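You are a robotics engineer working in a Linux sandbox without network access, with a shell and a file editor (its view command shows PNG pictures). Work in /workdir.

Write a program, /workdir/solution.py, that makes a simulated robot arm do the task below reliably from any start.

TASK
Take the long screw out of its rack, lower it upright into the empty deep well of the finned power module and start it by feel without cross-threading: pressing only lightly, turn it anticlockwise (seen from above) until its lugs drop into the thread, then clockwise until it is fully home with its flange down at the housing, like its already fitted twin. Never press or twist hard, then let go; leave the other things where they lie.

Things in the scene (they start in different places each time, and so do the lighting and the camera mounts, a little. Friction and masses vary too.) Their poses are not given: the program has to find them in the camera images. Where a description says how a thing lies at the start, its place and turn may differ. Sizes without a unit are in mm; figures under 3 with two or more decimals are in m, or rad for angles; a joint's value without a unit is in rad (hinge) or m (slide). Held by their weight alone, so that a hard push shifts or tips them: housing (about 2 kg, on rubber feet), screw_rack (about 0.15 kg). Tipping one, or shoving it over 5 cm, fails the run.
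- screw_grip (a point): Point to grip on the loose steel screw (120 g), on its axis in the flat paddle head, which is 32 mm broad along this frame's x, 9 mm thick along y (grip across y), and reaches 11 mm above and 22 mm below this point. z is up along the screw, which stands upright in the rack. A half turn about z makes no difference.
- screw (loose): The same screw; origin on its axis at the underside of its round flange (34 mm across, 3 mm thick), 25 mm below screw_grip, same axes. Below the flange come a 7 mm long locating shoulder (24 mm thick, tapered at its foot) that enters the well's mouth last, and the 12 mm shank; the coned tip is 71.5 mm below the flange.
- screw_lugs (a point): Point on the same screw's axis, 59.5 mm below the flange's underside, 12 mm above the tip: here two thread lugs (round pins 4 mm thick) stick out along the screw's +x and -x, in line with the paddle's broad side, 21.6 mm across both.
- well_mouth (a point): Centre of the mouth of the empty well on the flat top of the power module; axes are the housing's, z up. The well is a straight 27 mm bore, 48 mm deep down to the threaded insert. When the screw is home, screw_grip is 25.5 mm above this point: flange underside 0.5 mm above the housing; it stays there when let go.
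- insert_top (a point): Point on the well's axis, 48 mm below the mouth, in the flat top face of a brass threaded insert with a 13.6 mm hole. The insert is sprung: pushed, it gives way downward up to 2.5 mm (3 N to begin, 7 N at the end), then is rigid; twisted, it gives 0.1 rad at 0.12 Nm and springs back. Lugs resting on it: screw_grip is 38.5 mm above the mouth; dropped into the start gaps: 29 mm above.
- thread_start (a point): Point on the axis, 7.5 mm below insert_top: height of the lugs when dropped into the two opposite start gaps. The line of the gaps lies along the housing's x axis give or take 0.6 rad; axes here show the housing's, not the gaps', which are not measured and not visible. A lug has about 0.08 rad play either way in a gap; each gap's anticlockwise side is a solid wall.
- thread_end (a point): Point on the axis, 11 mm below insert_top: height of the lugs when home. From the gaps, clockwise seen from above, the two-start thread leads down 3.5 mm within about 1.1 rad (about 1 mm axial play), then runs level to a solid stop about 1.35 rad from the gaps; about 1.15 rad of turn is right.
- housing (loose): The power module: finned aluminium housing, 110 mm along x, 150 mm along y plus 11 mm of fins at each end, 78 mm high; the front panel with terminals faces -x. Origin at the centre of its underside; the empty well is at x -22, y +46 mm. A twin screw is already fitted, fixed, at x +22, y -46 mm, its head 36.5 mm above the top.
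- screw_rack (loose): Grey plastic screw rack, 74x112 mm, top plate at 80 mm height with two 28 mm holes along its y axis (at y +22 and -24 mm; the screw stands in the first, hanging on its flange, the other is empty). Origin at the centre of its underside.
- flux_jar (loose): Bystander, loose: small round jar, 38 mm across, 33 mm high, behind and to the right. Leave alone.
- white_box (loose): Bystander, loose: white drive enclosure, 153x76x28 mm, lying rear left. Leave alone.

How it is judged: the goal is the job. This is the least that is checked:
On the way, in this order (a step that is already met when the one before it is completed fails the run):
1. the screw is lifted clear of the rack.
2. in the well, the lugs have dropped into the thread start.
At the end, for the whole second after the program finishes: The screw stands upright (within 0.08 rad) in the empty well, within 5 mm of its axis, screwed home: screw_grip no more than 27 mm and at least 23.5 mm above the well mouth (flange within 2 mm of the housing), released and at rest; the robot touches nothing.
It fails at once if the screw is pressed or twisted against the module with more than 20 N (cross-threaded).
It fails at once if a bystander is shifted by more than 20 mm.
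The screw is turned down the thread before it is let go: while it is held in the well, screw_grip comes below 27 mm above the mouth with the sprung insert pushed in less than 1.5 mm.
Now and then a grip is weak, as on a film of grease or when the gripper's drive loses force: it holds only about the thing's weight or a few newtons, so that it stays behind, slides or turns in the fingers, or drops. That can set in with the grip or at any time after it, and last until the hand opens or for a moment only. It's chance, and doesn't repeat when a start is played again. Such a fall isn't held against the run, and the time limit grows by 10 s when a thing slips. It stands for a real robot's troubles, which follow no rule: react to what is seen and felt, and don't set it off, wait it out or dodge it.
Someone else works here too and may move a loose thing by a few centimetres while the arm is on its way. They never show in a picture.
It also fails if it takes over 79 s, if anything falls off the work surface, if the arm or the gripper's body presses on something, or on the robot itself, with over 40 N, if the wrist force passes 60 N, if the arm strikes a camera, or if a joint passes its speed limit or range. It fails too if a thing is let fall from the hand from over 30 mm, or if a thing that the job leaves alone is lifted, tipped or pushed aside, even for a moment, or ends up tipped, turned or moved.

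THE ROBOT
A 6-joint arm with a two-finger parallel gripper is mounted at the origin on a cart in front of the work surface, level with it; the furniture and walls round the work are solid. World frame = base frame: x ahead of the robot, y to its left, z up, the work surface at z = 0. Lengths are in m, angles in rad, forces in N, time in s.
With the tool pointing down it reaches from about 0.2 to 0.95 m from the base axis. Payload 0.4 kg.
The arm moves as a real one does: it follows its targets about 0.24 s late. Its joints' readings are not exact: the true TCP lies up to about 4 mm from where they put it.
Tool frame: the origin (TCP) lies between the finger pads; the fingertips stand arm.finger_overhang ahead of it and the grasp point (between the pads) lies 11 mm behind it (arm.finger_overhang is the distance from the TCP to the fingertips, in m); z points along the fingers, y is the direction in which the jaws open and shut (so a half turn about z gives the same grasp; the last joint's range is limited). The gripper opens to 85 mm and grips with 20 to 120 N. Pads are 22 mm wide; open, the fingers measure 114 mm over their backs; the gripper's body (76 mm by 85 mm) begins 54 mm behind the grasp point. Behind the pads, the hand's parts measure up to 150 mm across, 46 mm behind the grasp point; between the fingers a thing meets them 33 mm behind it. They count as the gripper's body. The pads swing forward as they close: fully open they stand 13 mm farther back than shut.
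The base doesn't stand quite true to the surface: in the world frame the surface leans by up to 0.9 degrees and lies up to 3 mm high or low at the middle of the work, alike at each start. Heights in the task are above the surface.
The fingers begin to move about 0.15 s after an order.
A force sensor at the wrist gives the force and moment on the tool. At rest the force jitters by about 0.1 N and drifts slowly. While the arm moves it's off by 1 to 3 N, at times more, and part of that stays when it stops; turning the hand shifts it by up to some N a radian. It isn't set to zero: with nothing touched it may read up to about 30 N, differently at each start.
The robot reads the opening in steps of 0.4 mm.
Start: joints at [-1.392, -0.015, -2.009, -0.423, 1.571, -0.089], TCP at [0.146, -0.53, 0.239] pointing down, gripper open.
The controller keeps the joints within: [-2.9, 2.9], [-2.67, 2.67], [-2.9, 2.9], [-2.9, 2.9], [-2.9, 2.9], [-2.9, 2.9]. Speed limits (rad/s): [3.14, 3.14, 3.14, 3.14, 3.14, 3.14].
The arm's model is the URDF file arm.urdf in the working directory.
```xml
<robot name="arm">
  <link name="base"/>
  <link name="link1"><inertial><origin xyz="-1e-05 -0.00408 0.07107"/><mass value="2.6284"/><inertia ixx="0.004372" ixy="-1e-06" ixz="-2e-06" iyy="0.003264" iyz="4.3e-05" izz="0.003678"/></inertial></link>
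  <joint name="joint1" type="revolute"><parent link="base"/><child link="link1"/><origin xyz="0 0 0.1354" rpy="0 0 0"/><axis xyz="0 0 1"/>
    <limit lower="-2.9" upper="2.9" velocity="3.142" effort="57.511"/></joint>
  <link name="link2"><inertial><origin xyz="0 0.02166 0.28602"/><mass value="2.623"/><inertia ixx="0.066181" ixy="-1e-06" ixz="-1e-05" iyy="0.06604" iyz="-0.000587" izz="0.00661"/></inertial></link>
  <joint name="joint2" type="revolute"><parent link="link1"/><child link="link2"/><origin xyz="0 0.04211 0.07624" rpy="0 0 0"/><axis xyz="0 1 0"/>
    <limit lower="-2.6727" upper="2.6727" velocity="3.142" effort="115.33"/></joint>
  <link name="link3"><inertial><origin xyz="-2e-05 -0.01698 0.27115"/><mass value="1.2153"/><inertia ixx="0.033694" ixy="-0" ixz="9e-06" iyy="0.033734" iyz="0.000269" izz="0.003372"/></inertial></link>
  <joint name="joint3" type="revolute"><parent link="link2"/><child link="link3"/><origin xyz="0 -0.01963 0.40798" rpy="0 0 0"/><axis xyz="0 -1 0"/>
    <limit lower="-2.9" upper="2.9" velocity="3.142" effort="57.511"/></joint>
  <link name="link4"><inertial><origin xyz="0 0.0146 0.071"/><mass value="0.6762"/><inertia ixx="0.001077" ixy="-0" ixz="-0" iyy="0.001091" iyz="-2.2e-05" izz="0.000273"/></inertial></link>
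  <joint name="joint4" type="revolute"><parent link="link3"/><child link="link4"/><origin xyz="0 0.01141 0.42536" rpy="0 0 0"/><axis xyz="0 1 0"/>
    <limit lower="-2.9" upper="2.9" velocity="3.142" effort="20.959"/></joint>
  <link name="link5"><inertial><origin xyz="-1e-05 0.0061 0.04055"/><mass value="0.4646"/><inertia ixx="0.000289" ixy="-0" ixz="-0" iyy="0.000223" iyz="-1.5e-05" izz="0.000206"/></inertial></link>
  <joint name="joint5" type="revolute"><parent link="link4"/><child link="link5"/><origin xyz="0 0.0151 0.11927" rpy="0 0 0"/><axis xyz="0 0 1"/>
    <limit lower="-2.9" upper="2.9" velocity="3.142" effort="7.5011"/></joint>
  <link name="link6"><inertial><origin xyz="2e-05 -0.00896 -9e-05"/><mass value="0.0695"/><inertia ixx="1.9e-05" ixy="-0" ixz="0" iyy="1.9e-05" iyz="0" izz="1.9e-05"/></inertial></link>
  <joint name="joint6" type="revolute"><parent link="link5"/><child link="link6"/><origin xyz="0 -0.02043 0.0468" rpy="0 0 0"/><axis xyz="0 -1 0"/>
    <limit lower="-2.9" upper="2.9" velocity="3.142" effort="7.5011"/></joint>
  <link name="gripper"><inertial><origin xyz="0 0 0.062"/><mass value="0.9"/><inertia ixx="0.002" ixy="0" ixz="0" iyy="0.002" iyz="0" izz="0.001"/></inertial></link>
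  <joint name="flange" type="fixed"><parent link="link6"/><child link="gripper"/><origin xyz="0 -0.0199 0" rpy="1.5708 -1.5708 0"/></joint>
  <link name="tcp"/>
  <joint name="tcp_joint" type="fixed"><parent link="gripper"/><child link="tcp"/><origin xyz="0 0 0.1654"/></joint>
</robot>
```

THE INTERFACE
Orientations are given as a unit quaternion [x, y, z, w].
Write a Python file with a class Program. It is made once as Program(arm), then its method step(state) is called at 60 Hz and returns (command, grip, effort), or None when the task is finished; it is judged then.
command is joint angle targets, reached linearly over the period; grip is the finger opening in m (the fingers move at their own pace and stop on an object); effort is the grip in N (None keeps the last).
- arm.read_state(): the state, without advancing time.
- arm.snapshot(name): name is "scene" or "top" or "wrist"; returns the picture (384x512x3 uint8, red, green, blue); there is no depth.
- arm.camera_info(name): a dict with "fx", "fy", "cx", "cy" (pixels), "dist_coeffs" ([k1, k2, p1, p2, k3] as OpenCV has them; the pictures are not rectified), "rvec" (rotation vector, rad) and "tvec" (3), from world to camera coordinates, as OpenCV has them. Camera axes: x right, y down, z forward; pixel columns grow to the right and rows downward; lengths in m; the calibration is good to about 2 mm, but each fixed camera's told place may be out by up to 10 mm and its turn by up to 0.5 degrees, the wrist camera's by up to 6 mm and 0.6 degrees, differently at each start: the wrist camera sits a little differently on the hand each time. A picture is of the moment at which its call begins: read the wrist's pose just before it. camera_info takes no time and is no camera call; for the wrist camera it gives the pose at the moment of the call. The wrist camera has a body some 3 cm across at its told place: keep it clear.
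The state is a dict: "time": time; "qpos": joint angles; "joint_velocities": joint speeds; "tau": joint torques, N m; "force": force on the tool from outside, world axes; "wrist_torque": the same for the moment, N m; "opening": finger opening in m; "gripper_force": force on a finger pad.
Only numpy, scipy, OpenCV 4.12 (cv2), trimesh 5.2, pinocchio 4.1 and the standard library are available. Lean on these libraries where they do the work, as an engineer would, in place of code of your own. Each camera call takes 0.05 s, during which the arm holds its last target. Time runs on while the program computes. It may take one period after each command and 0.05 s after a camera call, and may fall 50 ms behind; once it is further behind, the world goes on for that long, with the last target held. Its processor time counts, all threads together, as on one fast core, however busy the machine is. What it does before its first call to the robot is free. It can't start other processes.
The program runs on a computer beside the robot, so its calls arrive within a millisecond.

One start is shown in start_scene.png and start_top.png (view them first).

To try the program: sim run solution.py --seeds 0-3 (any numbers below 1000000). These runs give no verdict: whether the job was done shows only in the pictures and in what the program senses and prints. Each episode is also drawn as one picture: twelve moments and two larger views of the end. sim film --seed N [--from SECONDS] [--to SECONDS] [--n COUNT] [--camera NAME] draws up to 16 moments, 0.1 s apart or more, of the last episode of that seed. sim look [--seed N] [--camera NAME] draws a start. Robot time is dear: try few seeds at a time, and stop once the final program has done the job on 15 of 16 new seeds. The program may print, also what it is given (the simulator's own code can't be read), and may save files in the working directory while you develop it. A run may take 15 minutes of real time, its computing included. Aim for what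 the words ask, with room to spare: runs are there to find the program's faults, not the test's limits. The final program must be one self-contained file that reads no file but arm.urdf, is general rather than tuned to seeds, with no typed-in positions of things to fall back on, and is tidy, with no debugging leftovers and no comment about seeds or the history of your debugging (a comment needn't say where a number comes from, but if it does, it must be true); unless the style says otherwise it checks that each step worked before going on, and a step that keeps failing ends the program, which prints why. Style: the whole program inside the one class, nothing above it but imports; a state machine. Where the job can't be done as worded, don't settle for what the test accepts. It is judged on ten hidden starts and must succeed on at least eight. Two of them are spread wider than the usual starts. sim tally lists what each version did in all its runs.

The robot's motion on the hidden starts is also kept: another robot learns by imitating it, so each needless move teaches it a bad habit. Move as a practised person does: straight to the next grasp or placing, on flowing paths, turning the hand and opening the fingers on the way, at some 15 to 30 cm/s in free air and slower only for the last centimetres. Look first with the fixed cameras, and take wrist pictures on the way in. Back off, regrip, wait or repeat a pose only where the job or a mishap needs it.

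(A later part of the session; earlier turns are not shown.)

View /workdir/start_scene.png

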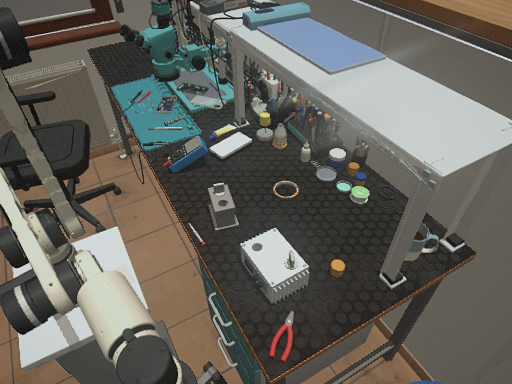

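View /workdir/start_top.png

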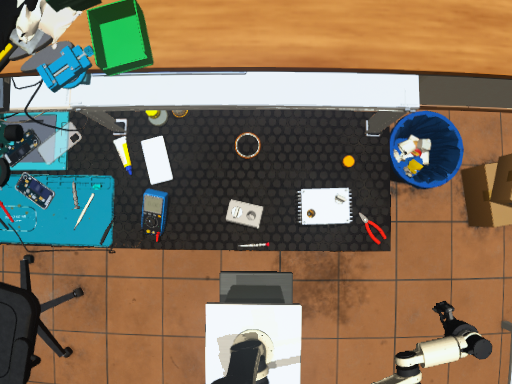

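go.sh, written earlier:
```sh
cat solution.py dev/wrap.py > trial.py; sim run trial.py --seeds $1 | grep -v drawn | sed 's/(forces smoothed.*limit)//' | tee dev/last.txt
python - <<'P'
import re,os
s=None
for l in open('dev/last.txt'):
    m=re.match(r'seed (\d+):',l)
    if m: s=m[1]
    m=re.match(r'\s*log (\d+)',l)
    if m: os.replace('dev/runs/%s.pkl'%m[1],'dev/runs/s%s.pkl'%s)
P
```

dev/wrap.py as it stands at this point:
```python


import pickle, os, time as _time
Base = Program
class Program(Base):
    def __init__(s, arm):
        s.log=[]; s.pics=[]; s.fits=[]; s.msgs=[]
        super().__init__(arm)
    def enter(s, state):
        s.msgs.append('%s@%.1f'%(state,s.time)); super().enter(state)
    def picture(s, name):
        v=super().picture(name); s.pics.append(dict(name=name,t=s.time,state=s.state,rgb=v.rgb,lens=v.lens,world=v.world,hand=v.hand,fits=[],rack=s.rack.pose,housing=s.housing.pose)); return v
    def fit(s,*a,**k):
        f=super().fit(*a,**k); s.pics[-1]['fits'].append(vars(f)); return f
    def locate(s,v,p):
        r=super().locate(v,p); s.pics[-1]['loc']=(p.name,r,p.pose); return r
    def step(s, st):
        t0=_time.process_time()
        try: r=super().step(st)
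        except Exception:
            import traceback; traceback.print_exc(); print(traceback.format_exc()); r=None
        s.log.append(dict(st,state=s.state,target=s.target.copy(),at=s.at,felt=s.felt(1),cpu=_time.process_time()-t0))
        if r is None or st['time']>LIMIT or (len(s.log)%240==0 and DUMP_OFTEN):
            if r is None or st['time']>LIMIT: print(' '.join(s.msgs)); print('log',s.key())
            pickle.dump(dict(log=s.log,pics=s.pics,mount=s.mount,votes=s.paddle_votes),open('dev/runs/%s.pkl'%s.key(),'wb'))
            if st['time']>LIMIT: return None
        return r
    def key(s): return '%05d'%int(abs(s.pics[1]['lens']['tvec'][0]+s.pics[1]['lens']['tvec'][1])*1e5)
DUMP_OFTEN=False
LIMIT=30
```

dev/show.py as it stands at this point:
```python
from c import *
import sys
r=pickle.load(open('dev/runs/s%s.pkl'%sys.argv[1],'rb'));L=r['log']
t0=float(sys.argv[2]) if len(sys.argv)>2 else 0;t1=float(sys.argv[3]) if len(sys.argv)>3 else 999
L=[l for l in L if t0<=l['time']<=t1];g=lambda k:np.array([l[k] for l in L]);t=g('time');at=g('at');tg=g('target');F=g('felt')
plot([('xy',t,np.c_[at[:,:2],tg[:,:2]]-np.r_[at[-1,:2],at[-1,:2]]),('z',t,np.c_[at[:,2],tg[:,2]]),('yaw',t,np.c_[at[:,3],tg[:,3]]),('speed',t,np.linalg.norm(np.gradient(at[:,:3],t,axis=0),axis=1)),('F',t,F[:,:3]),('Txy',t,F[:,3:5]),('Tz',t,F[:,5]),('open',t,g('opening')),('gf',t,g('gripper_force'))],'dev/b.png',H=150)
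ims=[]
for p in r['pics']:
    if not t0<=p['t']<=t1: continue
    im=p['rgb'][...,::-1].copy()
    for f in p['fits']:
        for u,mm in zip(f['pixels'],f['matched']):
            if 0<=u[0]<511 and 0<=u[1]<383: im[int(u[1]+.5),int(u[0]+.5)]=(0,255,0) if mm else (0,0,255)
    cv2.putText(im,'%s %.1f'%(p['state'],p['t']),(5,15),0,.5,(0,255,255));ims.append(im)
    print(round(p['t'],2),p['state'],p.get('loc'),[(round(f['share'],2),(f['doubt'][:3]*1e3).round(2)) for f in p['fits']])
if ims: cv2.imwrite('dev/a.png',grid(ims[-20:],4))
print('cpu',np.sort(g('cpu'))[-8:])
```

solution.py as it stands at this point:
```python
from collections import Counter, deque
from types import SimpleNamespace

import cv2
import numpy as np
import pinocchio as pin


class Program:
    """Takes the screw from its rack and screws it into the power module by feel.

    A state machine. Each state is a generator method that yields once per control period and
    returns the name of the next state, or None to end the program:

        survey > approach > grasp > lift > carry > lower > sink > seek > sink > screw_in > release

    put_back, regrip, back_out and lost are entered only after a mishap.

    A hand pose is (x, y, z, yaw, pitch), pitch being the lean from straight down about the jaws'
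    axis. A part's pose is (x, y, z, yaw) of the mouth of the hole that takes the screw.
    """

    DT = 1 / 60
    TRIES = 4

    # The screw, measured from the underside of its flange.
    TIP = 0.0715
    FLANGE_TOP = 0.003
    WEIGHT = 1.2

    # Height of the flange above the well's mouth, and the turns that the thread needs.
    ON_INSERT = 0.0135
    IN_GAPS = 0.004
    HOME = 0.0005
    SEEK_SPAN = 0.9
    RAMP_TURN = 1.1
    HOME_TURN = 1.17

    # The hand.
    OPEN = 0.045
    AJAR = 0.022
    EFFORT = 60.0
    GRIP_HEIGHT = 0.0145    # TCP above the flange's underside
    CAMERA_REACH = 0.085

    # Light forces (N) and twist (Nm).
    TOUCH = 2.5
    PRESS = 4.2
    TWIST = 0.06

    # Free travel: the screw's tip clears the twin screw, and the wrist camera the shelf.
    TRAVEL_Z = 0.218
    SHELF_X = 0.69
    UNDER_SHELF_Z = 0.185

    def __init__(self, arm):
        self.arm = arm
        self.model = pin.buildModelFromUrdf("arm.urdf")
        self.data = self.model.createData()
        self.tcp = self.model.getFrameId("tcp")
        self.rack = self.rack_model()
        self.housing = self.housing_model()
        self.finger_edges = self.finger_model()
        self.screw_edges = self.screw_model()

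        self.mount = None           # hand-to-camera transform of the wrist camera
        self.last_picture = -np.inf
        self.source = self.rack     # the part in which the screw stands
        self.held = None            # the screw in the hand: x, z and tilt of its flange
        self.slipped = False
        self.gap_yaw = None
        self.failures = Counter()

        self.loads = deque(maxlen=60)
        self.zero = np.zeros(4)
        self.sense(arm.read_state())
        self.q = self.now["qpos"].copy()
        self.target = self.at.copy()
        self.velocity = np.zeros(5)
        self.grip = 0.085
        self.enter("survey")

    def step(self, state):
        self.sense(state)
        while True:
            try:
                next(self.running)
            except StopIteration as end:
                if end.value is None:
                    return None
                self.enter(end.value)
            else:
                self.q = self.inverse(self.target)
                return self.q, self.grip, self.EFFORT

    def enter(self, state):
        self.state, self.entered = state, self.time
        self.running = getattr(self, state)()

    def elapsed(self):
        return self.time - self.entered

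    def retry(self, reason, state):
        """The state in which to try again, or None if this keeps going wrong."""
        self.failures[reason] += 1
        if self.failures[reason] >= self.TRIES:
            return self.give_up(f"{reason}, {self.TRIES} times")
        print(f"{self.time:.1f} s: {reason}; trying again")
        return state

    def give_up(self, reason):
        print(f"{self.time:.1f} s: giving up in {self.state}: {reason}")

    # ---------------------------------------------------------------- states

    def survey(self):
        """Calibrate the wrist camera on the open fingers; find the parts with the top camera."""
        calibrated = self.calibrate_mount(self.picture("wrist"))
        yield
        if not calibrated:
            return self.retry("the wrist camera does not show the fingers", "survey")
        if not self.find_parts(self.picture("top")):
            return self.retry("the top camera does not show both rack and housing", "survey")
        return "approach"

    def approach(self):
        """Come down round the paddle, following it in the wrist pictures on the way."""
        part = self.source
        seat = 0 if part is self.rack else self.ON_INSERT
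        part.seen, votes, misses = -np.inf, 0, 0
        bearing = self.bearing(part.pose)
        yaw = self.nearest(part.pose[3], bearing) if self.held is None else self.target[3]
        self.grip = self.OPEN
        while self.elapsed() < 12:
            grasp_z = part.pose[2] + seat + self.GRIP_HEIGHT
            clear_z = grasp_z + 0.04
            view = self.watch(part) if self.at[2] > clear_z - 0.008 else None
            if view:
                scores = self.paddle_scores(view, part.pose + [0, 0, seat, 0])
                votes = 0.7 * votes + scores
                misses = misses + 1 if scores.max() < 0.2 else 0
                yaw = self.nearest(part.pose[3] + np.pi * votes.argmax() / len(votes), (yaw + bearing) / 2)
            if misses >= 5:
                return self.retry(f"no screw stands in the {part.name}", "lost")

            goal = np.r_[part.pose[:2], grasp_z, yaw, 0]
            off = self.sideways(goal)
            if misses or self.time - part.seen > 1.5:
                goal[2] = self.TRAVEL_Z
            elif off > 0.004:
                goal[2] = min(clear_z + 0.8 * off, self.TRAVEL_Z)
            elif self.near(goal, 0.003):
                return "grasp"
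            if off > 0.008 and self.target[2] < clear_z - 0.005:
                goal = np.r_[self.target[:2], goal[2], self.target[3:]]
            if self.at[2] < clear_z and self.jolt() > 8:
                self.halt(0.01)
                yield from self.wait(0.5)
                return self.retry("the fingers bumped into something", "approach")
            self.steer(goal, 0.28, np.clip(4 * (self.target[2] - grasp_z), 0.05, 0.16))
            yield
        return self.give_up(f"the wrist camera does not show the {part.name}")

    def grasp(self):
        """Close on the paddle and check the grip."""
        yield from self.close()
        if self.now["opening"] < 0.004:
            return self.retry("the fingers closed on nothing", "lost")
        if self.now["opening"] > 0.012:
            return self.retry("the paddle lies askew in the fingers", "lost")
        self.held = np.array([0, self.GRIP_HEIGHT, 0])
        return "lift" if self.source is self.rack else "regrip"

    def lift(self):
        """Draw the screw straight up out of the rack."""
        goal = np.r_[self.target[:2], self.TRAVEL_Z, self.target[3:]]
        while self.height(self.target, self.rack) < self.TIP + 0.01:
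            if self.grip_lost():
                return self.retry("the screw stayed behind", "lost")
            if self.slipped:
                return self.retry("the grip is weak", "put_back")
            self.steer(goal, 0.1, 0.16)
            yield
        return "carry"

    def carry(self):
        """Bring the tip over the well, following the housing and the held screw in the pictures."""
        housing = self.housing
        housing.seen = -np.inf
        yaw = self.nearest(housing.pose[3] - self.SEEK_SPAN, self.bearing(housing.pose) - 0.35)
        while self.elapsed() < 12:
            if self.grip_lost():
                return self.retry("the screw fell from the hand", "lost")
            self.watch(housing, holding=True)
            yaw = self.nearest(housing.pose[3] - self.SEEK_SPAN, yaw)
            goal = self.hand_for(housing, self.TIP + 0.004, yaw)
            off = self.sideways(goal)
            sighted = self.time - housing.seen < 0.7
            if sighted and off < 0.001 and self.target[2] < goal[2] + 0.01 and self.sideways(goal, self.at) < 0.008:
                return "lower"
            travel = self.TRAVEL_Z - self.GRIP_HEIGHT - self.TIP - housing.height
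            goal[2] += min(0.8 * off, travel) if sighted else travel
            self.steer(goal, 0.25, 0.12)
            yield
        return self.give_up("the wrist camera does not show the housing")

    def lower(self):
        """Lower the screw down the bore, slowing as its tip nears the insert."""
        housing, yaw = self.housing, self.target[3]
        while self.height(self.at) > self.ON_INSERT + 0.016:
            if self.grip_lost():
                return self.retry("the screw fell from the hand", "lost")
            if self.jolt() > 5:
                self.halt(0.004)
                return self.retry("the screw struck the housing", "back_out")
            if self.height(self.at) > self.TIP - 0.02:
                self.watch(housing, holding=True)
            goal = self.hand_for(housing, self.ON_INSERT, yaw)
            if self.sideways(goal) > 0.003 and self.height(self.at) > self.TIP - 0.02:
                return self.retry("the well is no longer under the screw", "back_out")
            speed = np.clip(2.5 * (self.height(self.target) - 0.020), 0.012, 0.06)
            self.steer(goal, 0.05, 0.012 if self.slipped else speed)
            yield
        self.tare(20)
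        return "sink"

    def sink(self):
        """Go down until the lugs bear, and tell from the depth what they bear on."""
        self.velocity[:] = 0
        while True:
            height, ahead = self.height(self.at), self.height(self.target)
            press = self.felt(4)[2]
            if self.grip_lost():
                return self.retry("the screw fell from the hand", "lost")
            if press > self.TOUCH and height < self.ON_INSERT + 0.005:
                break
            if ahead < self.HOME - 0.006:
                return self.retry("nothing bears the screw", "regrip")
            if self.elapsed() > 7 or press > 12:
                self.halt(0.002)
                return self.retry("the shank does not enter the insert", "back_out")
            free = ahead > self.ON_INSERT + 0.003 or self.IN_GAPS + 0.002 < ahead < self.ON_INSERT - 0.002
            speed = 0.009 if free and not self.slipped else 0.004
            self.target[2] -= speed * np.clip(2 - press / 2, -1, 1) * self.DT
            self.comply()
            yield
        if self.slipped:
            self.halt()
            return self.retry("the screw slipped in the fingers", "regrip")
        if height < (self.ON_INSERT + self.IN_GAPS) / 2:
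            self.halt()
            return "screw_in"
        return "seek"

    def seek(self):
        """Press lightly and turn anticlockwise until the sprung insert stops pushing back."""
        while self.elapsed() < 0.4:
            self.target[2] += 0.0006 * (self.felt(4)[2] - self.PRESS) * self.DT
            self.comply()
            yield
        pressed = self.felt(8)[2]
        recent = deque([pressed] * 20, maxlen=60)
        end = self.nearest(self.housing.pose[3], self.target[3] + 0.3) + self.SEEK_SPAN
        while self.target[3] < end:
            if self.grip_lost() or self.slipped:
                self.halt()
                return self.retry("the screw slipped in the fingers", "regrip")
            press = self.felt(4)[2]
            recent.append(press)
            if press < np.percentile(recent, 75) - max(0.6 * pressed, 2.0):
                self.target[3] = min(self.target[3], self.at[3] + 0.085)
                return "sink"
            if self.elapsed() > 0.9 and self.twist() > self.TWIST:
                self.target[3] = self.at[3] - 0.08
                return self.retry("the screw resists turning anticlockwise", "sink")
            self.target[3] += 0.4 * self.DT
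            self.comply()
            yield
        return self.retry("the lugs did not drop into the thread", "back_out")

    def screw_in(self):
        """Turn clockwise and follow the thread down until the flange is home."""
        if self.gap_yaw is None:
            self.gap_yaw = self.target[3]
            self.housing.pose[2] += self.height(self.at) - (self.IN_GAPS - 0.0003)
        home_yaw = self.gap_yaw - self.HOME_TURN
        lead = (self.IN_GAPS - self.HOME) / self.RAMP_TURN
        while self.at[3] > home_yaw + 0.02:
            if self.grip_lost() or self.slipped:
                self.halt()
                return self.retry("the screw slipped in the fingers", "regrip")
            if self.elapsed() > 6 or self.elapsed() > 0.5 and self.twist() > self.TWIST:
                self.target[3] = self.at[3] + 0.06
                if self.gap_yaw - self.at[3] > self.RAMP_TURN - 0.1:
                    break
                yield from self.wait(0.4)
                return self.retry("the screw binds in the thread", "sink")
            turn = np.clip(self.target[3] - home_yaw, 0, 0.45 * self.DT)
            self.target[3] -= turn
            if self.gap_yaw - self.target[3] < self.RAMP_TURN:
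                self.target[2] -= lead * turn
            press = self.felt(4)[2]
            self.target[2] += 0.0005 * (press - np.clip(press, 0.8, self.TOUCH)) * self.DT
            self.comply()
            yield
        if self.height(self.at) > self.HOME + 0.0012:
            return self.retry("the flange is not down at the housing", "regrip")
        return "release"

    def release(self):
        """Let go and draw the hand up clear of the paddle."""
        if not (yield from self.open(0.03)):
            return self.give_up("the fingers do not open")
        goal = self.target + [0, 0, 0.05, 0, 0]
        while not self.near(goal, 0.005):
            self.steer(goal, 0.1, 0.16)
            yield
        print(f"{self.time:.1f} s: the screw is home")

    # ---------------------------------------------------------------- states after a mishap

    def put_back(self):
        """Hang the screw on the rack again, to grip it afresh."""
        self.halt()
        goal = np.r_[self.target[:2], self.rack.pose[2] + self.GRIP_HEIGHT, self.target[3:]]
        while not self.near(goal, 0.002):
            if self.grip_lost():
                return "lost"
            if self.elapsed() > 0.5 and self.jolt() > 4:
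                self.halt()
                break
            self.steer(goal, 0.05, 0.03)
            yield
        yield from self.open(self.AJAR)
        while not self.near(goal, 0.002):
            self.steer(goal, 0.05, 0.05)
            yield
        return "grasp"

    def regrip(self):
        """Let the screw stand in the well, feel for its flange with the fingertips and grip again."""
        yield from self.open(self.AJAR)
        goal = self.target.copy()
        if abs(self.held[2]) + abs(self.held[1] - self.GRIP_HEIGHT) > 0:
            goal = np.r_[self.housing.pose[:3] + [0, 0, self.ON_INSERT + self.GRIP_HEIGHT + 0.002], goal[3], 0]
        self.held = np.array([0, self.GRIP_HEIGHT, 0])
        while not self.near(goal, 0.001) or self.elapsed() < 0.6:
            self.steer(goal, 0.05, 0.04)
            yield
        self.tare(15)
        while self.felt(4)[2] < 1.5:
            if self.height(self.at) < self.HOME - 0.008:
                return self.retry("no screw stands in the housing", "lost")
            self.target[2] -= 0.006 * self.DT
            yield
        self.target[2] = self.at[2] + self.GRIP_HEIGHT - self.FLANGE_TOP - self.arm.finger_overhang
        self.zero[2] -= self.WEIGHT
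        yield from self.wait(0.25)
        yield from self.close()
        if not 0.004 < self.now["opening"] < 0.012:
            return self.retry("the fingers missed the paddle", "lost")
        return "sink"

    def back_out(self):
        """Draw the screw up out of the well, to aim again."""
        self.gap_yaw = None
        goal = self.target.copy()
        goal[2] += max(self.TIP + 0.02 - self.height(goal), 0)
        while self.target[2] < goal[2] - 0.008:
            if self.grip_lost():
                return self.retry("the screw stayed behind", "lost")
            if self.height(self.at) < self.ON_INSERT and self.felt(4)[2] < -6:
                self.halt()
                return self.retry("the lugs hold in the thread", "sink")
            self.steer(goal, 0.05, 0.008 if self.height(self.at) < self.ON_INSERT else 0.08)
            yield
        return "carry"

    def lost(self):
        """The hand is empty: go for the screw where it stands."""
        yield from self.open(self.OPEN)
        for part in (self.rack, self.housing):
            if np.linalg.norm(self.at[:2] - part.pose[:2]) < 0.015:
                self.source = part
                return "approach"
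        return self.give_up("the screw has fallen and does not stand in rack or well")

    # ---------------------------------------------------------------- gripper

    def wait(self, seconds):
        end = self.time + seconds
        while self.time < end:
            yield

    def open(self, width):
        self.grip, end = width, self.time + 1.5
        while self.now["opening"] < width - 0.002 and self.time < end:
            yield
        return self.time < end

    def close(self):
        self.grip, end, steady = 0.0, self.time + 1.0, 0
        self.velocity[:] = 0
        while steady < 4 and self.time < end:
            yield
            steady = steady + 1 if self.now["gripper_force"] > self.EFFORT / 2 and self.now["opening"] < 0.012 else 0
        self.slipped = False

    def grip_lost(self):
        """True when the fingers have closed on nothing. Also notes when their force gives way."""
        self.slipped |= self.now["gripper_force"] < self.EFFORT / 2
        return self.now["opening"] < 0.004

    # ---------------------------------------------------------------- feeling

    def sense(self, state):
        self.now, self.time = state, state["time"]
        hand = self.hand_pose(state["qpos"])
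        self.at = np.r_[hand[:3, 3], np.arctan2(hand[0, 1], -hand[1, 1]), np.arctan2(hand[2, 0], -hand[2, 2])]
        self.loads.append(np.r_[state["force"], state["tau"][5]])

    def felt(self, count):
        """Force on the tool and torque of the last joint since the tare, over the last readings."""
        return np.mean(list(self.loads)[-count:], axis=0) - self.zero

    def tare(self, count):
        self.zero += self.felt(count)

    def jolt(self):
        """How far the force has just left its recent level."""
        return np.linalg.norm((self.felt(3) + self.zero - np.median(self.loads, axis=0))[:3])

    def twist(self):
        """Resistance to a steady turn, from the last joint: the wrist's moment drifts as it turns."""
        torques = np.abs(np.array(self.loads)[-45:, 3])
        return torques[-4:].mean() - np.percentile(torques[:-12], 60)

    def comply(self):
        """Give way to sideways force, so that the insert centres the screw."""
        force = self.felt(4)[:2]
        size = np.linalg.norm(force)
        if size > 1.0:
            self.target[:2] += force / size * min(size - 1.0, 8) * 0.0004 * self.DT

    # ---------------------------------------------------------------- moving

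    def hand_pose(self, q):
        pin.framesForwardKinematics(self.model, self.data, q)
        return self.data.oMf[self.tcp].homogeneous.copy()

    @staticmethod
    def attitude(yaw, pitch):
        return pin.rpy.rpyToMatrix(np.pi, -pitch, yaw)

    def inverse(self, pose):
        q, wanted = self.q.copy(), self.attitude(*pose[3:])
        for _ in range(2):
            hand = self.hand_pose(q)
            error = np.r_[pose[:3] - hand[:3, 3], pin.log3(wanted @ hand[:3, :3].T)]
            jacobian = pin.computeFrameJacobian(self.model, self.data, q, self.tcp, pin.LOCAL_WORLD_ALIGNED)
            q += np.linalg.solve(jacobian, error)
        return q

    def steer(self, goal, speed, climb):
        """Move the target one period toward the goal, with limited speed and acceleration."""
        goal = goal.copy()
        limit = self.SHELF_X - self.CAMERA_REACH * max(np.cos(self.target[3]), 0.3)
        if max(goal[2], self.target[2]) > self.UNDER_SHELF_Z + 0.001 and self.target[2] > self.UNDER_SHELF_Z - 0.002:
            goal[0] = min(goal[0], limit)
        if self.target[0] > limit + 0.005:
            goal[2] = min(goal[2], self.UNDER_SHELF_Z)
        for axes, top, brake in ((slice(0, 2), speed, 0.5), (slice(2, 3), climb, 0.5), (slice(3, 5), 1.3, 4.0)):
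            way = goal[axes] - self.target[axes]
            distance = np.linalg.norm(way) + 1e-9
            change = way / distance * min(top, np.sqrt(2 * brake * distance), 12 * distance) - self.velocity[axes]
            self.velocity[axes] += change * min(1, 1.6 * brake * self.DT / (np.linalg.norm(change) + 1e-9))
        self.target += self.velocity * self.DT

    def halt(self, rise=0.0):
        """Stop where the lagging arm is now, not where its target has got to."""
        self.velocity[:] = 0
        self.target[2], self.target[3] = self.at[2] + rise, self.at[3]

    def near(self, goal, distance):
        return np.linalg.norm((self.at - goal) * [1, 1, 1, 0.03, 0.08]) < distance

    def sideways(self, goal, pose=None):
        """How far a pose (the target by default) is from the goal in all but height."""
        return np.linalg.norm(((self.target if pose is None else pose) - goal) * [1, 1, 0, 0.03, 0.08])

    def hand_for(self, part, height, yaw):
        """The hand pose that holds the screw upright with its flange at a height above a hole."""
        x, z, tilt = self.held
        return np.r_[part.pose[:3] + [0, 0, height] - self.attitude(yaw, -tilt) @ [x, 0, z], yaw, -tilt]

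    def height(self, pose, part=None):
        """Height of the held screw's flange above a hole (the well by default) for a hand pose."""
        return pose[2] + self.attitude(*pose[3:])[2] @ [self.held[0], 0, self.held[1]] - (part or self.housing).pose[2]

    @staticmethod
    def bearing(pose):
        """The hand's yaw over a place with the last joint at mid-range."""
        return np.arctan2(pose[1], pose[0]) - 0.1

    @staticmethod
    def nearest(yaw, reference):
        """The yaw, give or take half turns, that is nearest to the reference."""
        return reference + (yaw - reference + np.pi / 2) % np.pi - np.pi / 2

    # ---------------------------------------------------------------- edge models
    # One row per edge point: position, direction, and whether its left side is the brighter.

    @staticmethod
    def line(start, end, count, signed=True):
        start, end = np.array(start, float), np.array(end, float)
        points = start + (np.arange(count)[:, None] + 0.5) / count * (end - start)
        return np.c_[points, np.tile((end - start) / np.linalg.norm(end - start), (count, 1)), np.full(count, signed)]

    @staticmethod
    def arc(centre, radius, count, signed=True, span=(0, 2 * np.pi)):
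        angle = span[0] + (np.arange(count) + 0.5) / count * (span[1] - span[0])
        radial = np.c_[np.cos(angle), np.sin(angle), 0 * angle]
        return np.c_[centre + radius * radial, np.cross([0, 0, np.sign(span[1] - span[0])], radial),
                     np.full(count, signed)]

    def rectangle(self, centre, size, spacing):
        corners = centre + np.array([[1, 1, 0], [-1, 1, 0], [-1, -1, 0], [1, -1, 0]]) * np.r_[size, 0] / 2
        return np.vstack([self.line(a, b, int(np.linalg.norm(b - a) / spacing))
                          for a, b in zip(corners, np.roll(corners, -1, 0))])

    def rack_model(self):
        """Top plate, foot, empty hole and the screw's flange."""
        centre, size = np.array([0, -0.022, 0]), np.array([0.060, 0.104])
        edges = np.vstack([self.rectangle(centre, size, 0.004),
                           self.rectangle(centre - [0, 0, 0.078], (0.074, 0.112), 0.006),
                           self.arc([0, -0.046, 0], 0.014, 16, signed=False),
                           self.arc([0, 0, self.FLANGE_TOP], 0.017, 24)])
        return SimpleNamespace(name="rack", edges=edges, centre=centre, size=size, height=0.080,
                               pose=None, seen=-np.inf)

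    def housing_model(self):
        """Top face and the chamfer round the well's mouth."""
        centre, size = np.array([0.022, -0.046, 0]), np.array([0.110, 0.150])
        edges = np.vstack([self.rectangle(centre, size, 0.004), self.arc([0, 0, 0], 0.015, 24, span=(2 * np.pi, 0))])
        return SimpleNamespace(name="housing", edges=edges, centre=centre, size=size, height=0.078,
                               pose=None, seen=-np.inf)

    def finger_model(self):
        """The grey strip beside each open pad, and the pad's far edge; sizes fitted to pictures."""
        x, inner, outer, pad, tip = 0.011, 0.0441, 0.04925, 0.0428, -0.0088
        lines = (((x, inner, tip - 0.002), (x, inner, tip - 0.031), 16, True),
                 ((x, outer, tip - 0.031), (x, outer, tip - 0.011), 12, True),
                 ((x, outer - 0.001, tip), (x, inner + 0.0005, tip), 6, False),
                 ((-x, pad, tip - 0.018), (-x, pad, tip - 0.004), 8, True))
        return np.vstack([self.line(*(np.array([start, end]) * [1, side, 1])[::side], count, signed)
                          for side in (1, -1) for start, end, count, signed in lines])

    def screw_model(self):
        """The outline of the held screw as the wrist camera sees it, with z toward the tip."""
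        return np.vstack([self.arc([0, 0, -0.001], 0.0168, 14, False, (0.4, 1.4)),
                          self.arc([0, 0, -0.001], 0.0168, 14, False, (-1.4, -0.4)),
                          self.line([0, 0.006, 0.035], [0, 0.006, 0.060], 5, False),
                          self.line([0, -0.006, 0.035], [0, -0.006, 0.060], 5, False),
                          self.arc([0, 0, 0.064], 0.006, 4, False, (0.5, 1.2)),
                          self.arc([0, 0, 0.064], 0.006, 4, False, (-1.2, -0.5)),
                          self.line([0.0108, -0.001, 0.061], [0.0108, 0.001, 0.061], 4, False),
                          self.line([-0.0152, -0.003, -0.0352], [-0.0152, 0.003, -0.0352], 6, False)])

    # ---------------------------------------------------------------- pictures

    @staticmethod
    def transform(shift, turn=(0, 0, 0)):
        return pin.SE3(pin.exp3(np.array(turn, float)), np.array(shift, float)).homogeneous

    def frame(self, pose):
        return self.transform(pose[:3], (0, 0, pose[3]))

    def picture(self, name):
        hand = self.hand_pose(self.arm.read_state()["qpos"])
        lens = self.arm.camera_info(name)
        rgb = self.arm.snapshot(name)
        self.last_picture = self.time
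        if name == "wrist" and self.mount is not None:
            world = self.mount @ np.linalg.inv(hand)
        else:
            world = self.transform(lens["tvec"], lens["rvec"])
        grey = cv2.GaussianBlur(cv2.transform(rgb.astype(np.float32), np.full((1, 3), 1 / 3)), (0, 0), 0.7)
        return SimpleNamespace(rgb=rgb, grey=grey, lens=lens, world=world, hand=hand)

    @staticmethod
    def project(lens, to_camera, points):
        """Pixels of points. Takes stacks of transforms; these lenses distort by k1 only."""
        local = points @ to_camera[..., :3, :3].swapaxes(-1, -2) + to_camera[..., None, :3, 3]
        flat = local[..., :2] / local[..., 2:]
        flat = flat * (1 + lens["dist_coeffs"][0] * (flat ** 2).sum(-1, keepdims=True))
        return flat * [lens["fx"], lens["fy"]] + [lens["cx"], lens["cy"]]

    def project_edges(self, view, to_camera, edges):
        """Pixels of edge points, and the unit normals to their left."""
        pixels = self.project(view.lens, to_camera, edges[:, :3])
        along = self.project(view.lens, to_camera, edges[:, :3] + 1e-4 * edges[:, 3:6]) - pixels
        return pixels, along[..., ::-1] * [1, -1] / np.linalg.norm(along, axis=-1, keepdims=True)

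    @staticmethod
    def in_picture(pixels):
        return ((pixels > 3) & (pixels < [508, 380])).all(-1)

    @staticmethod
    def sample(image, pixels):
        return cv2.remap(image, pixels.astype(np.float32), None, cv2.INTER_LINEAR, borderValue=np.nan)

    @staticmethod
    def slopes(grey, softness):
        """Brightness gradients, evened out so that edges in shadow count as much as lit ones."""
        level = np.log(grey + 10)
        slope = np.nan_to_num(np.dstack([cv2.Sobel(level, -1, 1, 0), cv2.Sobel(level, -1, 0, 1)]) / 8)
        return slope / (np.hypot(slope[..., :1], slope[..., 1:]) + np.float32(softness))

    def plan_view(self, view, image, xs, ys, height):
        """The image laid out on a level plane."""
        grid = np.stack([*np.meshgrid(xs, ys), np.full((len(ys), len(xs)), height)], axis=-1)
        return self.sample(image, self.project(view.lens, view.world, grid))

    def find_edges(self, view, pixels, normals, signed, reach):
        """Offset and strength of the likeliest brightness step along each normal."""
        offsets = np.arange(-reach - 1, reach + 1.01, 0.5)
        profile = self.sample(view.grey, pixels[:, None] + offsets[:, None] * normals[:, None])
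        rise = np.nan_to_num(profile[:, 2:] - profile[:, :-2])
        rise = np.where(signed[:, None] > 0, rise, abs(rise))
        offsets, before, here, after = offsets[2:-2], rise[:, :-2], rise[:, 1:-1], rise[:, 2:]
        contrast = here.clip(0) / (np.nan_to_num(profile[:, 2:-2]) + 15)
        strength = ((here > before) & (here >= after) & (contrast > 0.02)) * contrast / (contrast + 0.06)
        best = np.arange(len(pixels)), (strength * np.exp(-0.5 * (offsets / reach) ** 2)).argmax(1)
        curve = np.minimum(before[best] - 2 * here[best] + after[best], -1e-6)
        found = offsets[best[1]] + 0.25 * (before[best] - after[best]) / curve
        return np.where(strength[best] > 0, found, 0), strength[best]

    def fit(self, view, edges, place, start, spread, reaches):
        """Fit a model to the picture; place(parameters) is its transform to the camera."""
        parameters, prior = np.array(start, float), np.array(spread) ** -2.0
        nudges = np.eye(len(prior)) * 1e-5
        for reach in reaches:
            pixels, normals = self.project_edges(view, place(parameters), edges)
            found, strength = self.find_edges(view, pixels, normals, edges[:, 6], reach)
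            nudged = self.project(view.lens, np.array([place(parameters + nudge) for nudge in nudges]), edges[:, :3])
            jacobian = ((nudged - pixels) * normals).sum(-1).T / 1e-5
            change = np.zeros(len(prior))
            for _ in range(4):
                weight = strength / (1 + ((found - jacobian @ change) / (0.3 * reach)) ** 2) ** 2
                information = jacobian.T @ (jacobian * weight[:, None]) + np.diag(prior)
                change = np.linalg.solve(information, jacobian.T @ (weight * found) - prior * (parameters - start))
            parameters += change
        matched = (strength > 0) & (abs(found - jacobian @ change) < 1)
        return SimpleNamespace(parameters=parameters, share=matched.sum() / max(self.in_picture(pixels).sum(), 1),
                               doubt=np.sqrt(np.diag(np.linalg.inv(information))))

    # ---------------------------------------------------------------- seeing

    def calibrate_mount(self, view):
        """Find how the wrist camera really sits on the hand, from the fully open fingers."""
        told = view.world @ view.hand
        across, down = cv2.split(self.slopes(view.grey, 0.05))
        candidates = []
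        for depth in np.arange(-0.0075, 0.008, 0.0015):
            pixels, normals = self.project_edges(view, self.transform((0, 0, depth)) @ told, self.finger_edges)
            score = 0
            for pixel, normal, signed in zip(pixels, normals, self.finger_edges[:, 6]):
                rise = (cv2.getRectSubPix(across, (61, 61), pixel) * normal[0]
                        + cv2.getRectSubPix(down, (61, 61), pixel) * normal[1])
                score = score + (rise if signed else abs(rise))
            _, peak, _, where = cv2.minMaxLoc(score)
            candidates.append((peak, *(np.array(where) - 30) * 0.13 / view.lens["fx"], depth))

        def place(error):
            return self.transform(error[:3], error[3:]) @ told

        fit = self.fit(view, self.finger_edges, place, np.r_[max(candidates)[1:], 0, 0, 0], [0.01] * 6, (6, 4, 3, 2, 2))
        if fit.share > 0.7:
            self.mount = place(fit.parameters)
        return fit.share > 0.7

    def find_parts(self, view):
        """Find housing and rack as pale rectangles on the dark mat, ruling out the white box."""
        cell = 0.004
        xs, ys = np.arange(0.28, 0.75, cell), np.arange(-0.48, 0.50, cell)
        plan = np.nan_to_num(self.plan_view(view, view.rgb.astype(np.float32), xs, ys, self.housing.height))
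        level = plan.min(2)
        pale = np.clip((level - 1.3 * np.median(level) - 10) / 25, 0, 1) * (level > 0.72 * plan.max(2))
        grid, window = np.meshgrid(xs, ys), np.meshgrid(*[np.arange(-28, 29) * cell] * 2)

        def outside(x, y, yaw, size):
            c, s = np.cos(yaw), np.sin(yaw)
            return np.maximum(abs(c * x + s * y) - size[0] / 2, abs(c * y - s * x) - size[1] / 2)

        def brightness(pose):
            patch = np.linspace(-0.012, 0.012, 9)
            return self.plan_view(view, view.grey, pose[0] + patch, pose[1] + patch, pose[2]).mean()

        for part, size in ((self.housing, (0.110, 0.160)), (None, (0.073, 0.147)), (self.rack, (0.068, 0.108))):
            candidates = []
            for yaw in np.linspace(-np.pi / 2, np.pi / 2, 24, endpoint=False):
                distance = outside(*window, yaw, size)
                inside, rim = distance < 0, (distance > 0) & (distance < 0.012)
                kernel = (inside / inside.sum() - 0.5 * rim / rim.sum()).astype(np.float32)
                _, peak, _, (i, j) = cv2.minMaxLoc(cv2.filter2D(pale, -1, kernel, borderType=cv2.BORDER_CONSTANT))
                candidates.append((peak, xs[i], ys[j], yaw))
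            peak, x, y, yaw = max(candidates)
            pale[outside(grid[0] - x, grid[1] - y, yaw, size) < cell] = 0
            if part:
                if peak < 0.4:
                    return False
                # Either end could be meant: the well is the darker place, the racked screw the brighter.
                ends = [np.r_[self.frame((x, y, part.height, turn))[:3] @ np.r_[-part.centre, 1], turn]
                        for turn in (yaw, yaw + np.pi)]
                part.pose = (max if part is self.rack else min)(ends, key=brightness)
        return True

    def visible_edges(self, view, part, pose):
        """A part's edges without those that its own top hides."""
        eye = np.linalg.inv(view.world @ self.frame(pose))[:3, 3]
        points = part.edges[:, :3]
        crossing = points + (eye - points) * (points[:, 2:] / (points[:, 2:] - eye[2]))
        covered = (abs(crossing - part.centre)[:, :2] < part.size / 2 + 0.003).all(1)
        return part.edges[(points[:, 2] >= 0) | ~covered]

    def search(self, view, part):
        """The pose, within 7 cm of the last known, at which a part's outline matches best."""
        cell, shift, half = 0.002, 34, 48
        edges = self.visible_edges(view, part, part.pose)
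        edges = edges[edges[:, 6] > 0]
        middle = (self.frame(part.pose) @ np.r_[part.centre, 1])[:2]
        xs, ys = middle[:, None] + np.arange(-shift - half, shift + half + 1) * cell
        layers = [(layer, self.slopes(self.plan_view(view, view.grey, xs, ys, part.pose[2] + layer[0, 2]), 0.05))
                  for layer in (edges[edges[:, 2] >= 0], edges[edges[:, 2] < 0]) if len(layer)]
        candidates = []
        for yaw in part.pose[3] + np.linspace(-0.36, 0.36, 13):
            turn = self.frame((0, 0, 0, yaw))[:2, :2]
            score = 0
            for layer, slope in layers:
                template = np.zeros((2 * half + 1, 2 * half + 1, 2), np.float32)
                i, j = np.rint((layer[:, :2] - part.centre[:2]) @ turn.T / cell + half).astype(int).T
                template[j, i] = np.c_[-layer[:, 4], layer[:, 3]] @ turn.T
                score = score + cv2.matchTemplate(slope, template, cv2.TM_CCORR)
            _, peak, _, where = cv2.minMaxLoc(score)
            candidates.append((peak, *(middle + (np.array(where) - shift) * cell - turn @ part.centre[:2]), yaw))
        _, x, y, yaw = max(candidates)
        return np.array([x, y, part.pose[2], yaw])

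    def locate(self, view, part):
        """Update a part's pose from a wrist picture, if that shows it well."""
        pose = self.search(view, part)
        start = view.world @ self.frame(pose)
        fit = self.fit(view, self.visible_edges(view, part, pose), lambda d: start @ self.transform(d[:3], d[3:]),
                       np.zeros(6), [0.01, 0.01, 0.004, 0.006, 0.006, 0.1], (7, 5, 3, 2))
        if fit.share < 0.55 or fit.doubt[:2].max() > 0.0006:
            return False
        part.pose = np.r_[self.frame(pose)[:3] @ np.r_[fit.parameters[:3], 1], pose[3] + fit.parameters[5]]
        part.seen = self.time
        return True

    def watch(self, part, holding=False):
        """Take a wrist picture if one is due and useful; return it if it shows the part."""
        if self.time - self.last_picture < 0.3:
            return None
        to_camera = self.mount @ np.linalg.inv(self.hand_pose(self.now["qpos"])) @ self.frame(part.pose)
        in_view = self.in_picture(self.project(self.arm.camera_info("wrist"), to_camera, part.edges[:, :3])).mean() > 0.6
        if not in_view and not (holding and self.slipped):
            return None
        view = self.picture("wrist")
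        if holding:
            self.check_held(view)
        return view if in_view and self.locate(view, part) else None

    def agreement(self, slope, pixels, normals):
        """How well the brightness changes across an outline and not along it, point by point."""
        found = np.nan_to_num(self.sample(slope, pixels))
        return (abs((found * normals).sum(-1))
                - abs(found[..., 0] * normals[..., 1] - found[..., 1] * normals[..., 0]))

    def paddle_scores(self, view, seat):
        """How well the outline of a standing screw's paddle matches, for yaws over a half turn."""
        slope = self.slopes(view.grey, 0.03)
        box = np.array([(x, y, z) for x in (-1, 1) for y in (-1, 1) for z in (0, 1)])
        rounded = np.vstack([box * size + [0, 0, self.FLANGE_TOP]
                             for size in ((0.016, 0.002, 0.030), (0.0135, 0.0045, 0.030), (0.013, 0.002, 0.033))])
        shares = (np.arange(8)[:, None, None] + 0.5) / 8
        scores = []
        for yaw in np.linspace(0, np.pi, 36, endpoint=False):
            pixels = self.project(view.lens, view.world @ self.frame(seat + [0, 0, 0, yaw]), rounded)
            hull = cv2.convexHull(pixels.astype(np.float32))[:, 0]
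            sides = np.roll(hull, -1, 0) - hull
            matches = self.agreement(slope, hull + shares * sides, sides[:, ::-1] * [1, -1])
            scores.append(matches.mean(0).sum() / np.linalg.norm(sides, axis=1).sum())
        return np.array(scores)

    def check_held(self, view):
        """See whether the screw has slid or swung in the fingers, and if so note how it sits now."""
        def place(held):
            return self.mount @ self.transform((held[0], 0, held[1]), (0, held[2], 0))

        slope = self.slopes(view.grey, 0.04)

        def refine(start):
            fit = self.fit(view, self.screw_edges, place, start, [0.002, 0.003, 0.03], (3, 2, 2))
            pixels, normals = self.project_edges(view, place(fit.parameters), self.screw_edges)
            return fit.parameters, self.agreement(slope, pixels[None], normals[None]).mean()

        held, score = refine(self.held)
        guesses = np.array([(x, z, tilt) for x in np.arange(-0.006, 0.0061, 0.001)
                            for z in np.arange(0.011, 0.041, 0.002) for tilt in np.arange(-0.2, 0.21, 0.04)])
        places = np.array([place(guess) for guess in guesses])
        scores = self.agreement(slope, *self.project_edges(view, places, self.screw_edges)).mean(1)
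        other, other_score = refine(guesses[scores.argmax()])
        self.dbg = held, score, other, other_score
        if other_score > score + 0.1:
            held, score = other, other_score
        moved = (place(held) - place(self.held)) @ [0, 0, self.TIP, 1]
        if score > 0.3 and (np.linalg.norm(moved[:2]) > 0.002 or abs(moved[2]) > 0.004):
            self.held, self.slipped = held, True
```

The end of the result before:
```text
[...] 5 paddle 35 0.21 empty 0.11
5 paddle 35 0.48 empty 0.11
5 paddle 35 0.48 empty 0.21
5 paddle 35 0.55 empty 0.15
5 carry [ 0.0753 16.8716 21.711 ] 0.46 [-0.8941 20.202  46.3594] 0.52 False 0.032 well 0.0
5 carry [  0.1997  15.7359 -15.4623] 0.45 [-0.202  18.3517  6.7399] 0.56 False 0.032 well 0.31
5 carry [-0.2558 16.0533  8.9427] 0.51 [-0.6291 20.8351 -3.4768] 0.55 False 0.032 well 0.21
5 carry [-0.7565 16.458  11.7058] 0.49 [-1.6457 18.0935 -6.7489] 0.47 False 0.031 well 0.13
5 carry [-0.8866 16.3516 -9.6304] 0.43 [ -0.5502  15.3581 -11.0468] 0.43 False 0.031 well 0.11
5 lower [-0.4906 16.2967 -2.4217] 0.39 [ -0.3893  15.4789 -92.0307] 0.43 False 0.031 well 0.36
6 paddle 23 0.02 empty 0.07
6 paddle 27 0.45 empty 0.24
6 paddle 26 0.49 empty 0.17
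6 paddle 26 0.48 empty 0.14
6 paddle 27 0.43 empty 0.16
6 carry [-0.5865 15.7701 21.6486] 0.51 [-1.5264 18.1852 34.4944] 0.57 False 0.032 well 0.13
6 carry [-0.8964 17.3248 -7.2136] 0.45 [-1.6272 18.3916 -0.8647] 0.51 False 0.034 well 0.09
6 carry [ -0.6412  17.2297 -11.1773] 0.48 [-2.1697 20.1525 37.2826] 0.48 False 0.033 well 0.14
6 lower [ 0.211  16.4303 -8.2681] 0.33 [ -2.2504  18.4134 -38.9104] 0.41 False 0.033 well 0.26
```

```bash
cd /workdir; python - <<'E'
s=open('solution.py').read()
s=s.replace("""            if view:
                scores = self.paddle_scores(view, part.pose + [0, 0, seat, 0])
                votes""","""            scores = self.paddle_scores(view, part.pose + [0, 0, seat, 0]) if view else None
            if scores is not None:
                votes""")
s=s.replace("""            hull = cv2.convexHull(""","""            if not self.in_picture(pixels).all():
                return None
            hull = cv2.convexHull(""")
s=s.replace("""        self.dbg = held, score, other, other_score
""","")
s=s.replace("""        if score > 0.3 and (np.linalg.norm(moved[:2]) > 0.002 or abs(moved[2]) > 0.004):""","""        if score > 0.35 and np.linalg.norm(moved) > (0.003 if self.slipped else 0.006):""")
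s=s.replace("self.watch(housing, holding=True)\n            goal = self.hand_for(housing, self.ON_INSERT","self.watch(housing, holding=self.height(self.at) > self.TIP)\n            goal = self.hand_for(housing, self.ON_INSERT")
open('solution.py','w').write(s)
s=open('dev/wrap.py').read()
s=s.replace("f=super().fit(*a,**k); s.pics[-1]['fits'].append(vars(f)); return f","""f=super().fit(*a,**k); v,e,place=a[:3]; px,n=s.project_edges(v,place(f.parameters),e); o,w=s.find_edges(v,px,n,e[:,6],2)
        s.pics[-1]['fits'].append(dict(vars(f),pixels=px,matched=(w>0)&(abs(o)<1))); return f""")
s=s.replace("s.msgs.append('%s@%.1f'%(state,s.time))","s.msgs.append('%s@%.1f'%(state,s.time)+('(h%.1f,y%.2f)'%(1e3*s.height(s.at),s.at[3]-s.housing.pose[3]) if state in('seek','screw_in','release') else ''))")
s=s.replace("LIMIT=30","LIMIT=50")
s=s.replace("pickle.dump(dict(log=s.log,pics=s.pics,mount=s.mount,votes=s.paddle_votes)","pickle.dump(dict(log=s.log,pics=s.pics[:70],mount=s.mount)")
s=s.replace("print('log',s.key())","print('log',s.key(),'maxF',np.max([abs(l['felt'][:3]) for l in s.log if l['state'] in('sink','seek','screw_in')] or [[0]],0).round(1))")
open('dev/wrap.py','w').write(s)
s=open('dev/show.py').read()
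s=s.replace("('Txy',t,F[:,3:5]),('Tz',t,F[:,5])","('tau6',t,g('tau')[:,5])").replace("np.c_[at[:,3],tg[:,3]]","np.c_[at[:,3:],tg[:,3:]]")
open('dev/show.py','w').write(s)
E
bash go.sh 7-14
```

```text
seed 7: ran (18.85 s, 0.08 s of it while the program computed)
  peaks : {'wrist_N': 2.87, 'joint_speed': 0.57}
  printed:
    17.6 s: the screw is home
    survey@0.0 approach@0.1 grasp@3.5 lift@4.0 carry@4.6 lower@6.5 sink@7.8 seek@9.9(h13.2,y-0.90) sink@12.1 screw_in@13.6(h3.6,y-0.20) release@16.5(h0.6,y-1.36)
    log 50317 maxF [1.7 1.5 4.8]
seed 8: ran (20.22 s, 0.08 s of it while the program computed)
  peaks : {'wrist_N': 14.7, 'joint_speed': 0.34}; upsets: ['housing was moved 16 mm at 7.3 s']
  printed:
    7.5 s: the well is no longer under the screw; trying again
    18.9 s: the screw is home
    survey@0.0 approach@0.1 grasp@4.7 lift@5.2 carry@5.8 lower@7.1 back_out@7.5 carry@8.0 lower@8.4 sink@9.8 seek@11.9(h13.0,y-0.90) sink@13.3 screw_in@15.0(h3.3,y-0.50) release@17.9(h0.7,y-1.65)
    log 54046 maxF [2.5 1.3 4.8]
seed 9: ran (21.69 s, 0.07 s of it while the program computed)
  peaks : {'wrist_N': 3.56, 'joint_speed': 0.38}; upsets: ['housing was moved 22 mm at 6.9 s']
  printed:
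    7.2 s: the well is no longer under the screw; trying again
    20.4 s: the screw is home
    survey@0.0 approach@0.1 grasp@3.7 lift@4.2 carry@4.8 lower@7.0 back_out@7.2 carry@7.5 lower@8.1 sink@9.4 seek@11.6(h12.9,y-0.90) sink@15.0 screw_in@16.4(h3.6,y0.26) release@19.3(h0.4,y-0.89)
    log 55333 maxF [1.9 1.8 5.1]
seed 10: ran (20.08 s, 0.08 s of it while the program computed)
  peaks : {'wrist_N': 3.6, 'joint_speed': 0.28}
  printed:
    18.8 s: the screw is home
    survey@0.0 approach@0.1 grasp@4.2 lift@4.7 carry@5.3 lower@6.7 sink@8.0 seek@10.1(h13.0,y-0.90) sink@13.2 screw_in@14.8(h3.2,y0.16) release@17.7(h0.8,y-0.99)
    log 52245 maxF [1.1 1.7 5.2]
seed 11: ran (19.18 s, 0.07 s of it while the program computed)
  peaks : {'wrist_N': 3.68, 'joint_speed': 0.26}
  printed:
    17.9 s: the screw is home
    survey@0.0 approach@0.1 grasp@4.3 lift@4.7 carry@5.3 lower@6.9 sink@8.4 seek@10.7(h12.8,y-0.90) sink@12.3 screw_in@13.9(h3.0,y-0.41) release@16.8(h0.7,y-1.56)
    log 53771 maxF [2.1 1.1 5.3]
seed 12: ran (26.91 s, 0.07 s of it while the program computed)
  peaks : {'wrist_N': 5.89, 'joint_speed': 0.35}
  printed:
    15.1 s: the screw slipped in the fingers; trying again
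    25.6 s: the screw is home
    survey@0.0 approach@0.1 grasp@4.1 lift@4.6 carry@5.2 lower@7.1 sink@10.6 regrip@15.1 sink@17.5 seek@18.4(h11.4,y-0.90) sink@20.0 screw_in@21.6(h2.0,y-0.42) release@24.5(h0.6,y-1.58)
    log 51849 maxF [4.5 3.  6.1]
seed 13: ran (19.53 s, 0.07 s of it while the program computed)
  peaks : {'wrist_N': 3.27, 'joint_speed': 0.33}; upsets: ['housing was moved 32 mm at 3.2 s']
  printed:
    18.2 s: the screw is home
    survey@0.0 approach@0.1 grasp@4.0 lift@4.5 carry@5.1 lower@7.0 sink@8.3 seek@10.5(h12.9,y-0.90) sink@12.6 screw_in@14.3(h3.1,y-0.22) release@17.1(h0.6,y-1.37)
    log 54628 maxF [1.7 0.9 5.1]
seed 14: ran (20.32 s, 0.07 s of it while the program computed)
  peaks : {'wrist_N': 3.08, 'joint_speed': 0.49}
  printed:
    19.0 s: the screw is home
    survey@0.0 approach@0.1 grasp@4.0 lift@4.5 carry@5.1 lower@7.0 sink@8.3 seek@10.5(h13.0,y-0.90) sink@13.5 screw_in@15.1(h3.6,y0.15) release@17.9(h0.5,y-1.00)
    log 56532 maxF [1.7 1.3 5.1]
8 run
```

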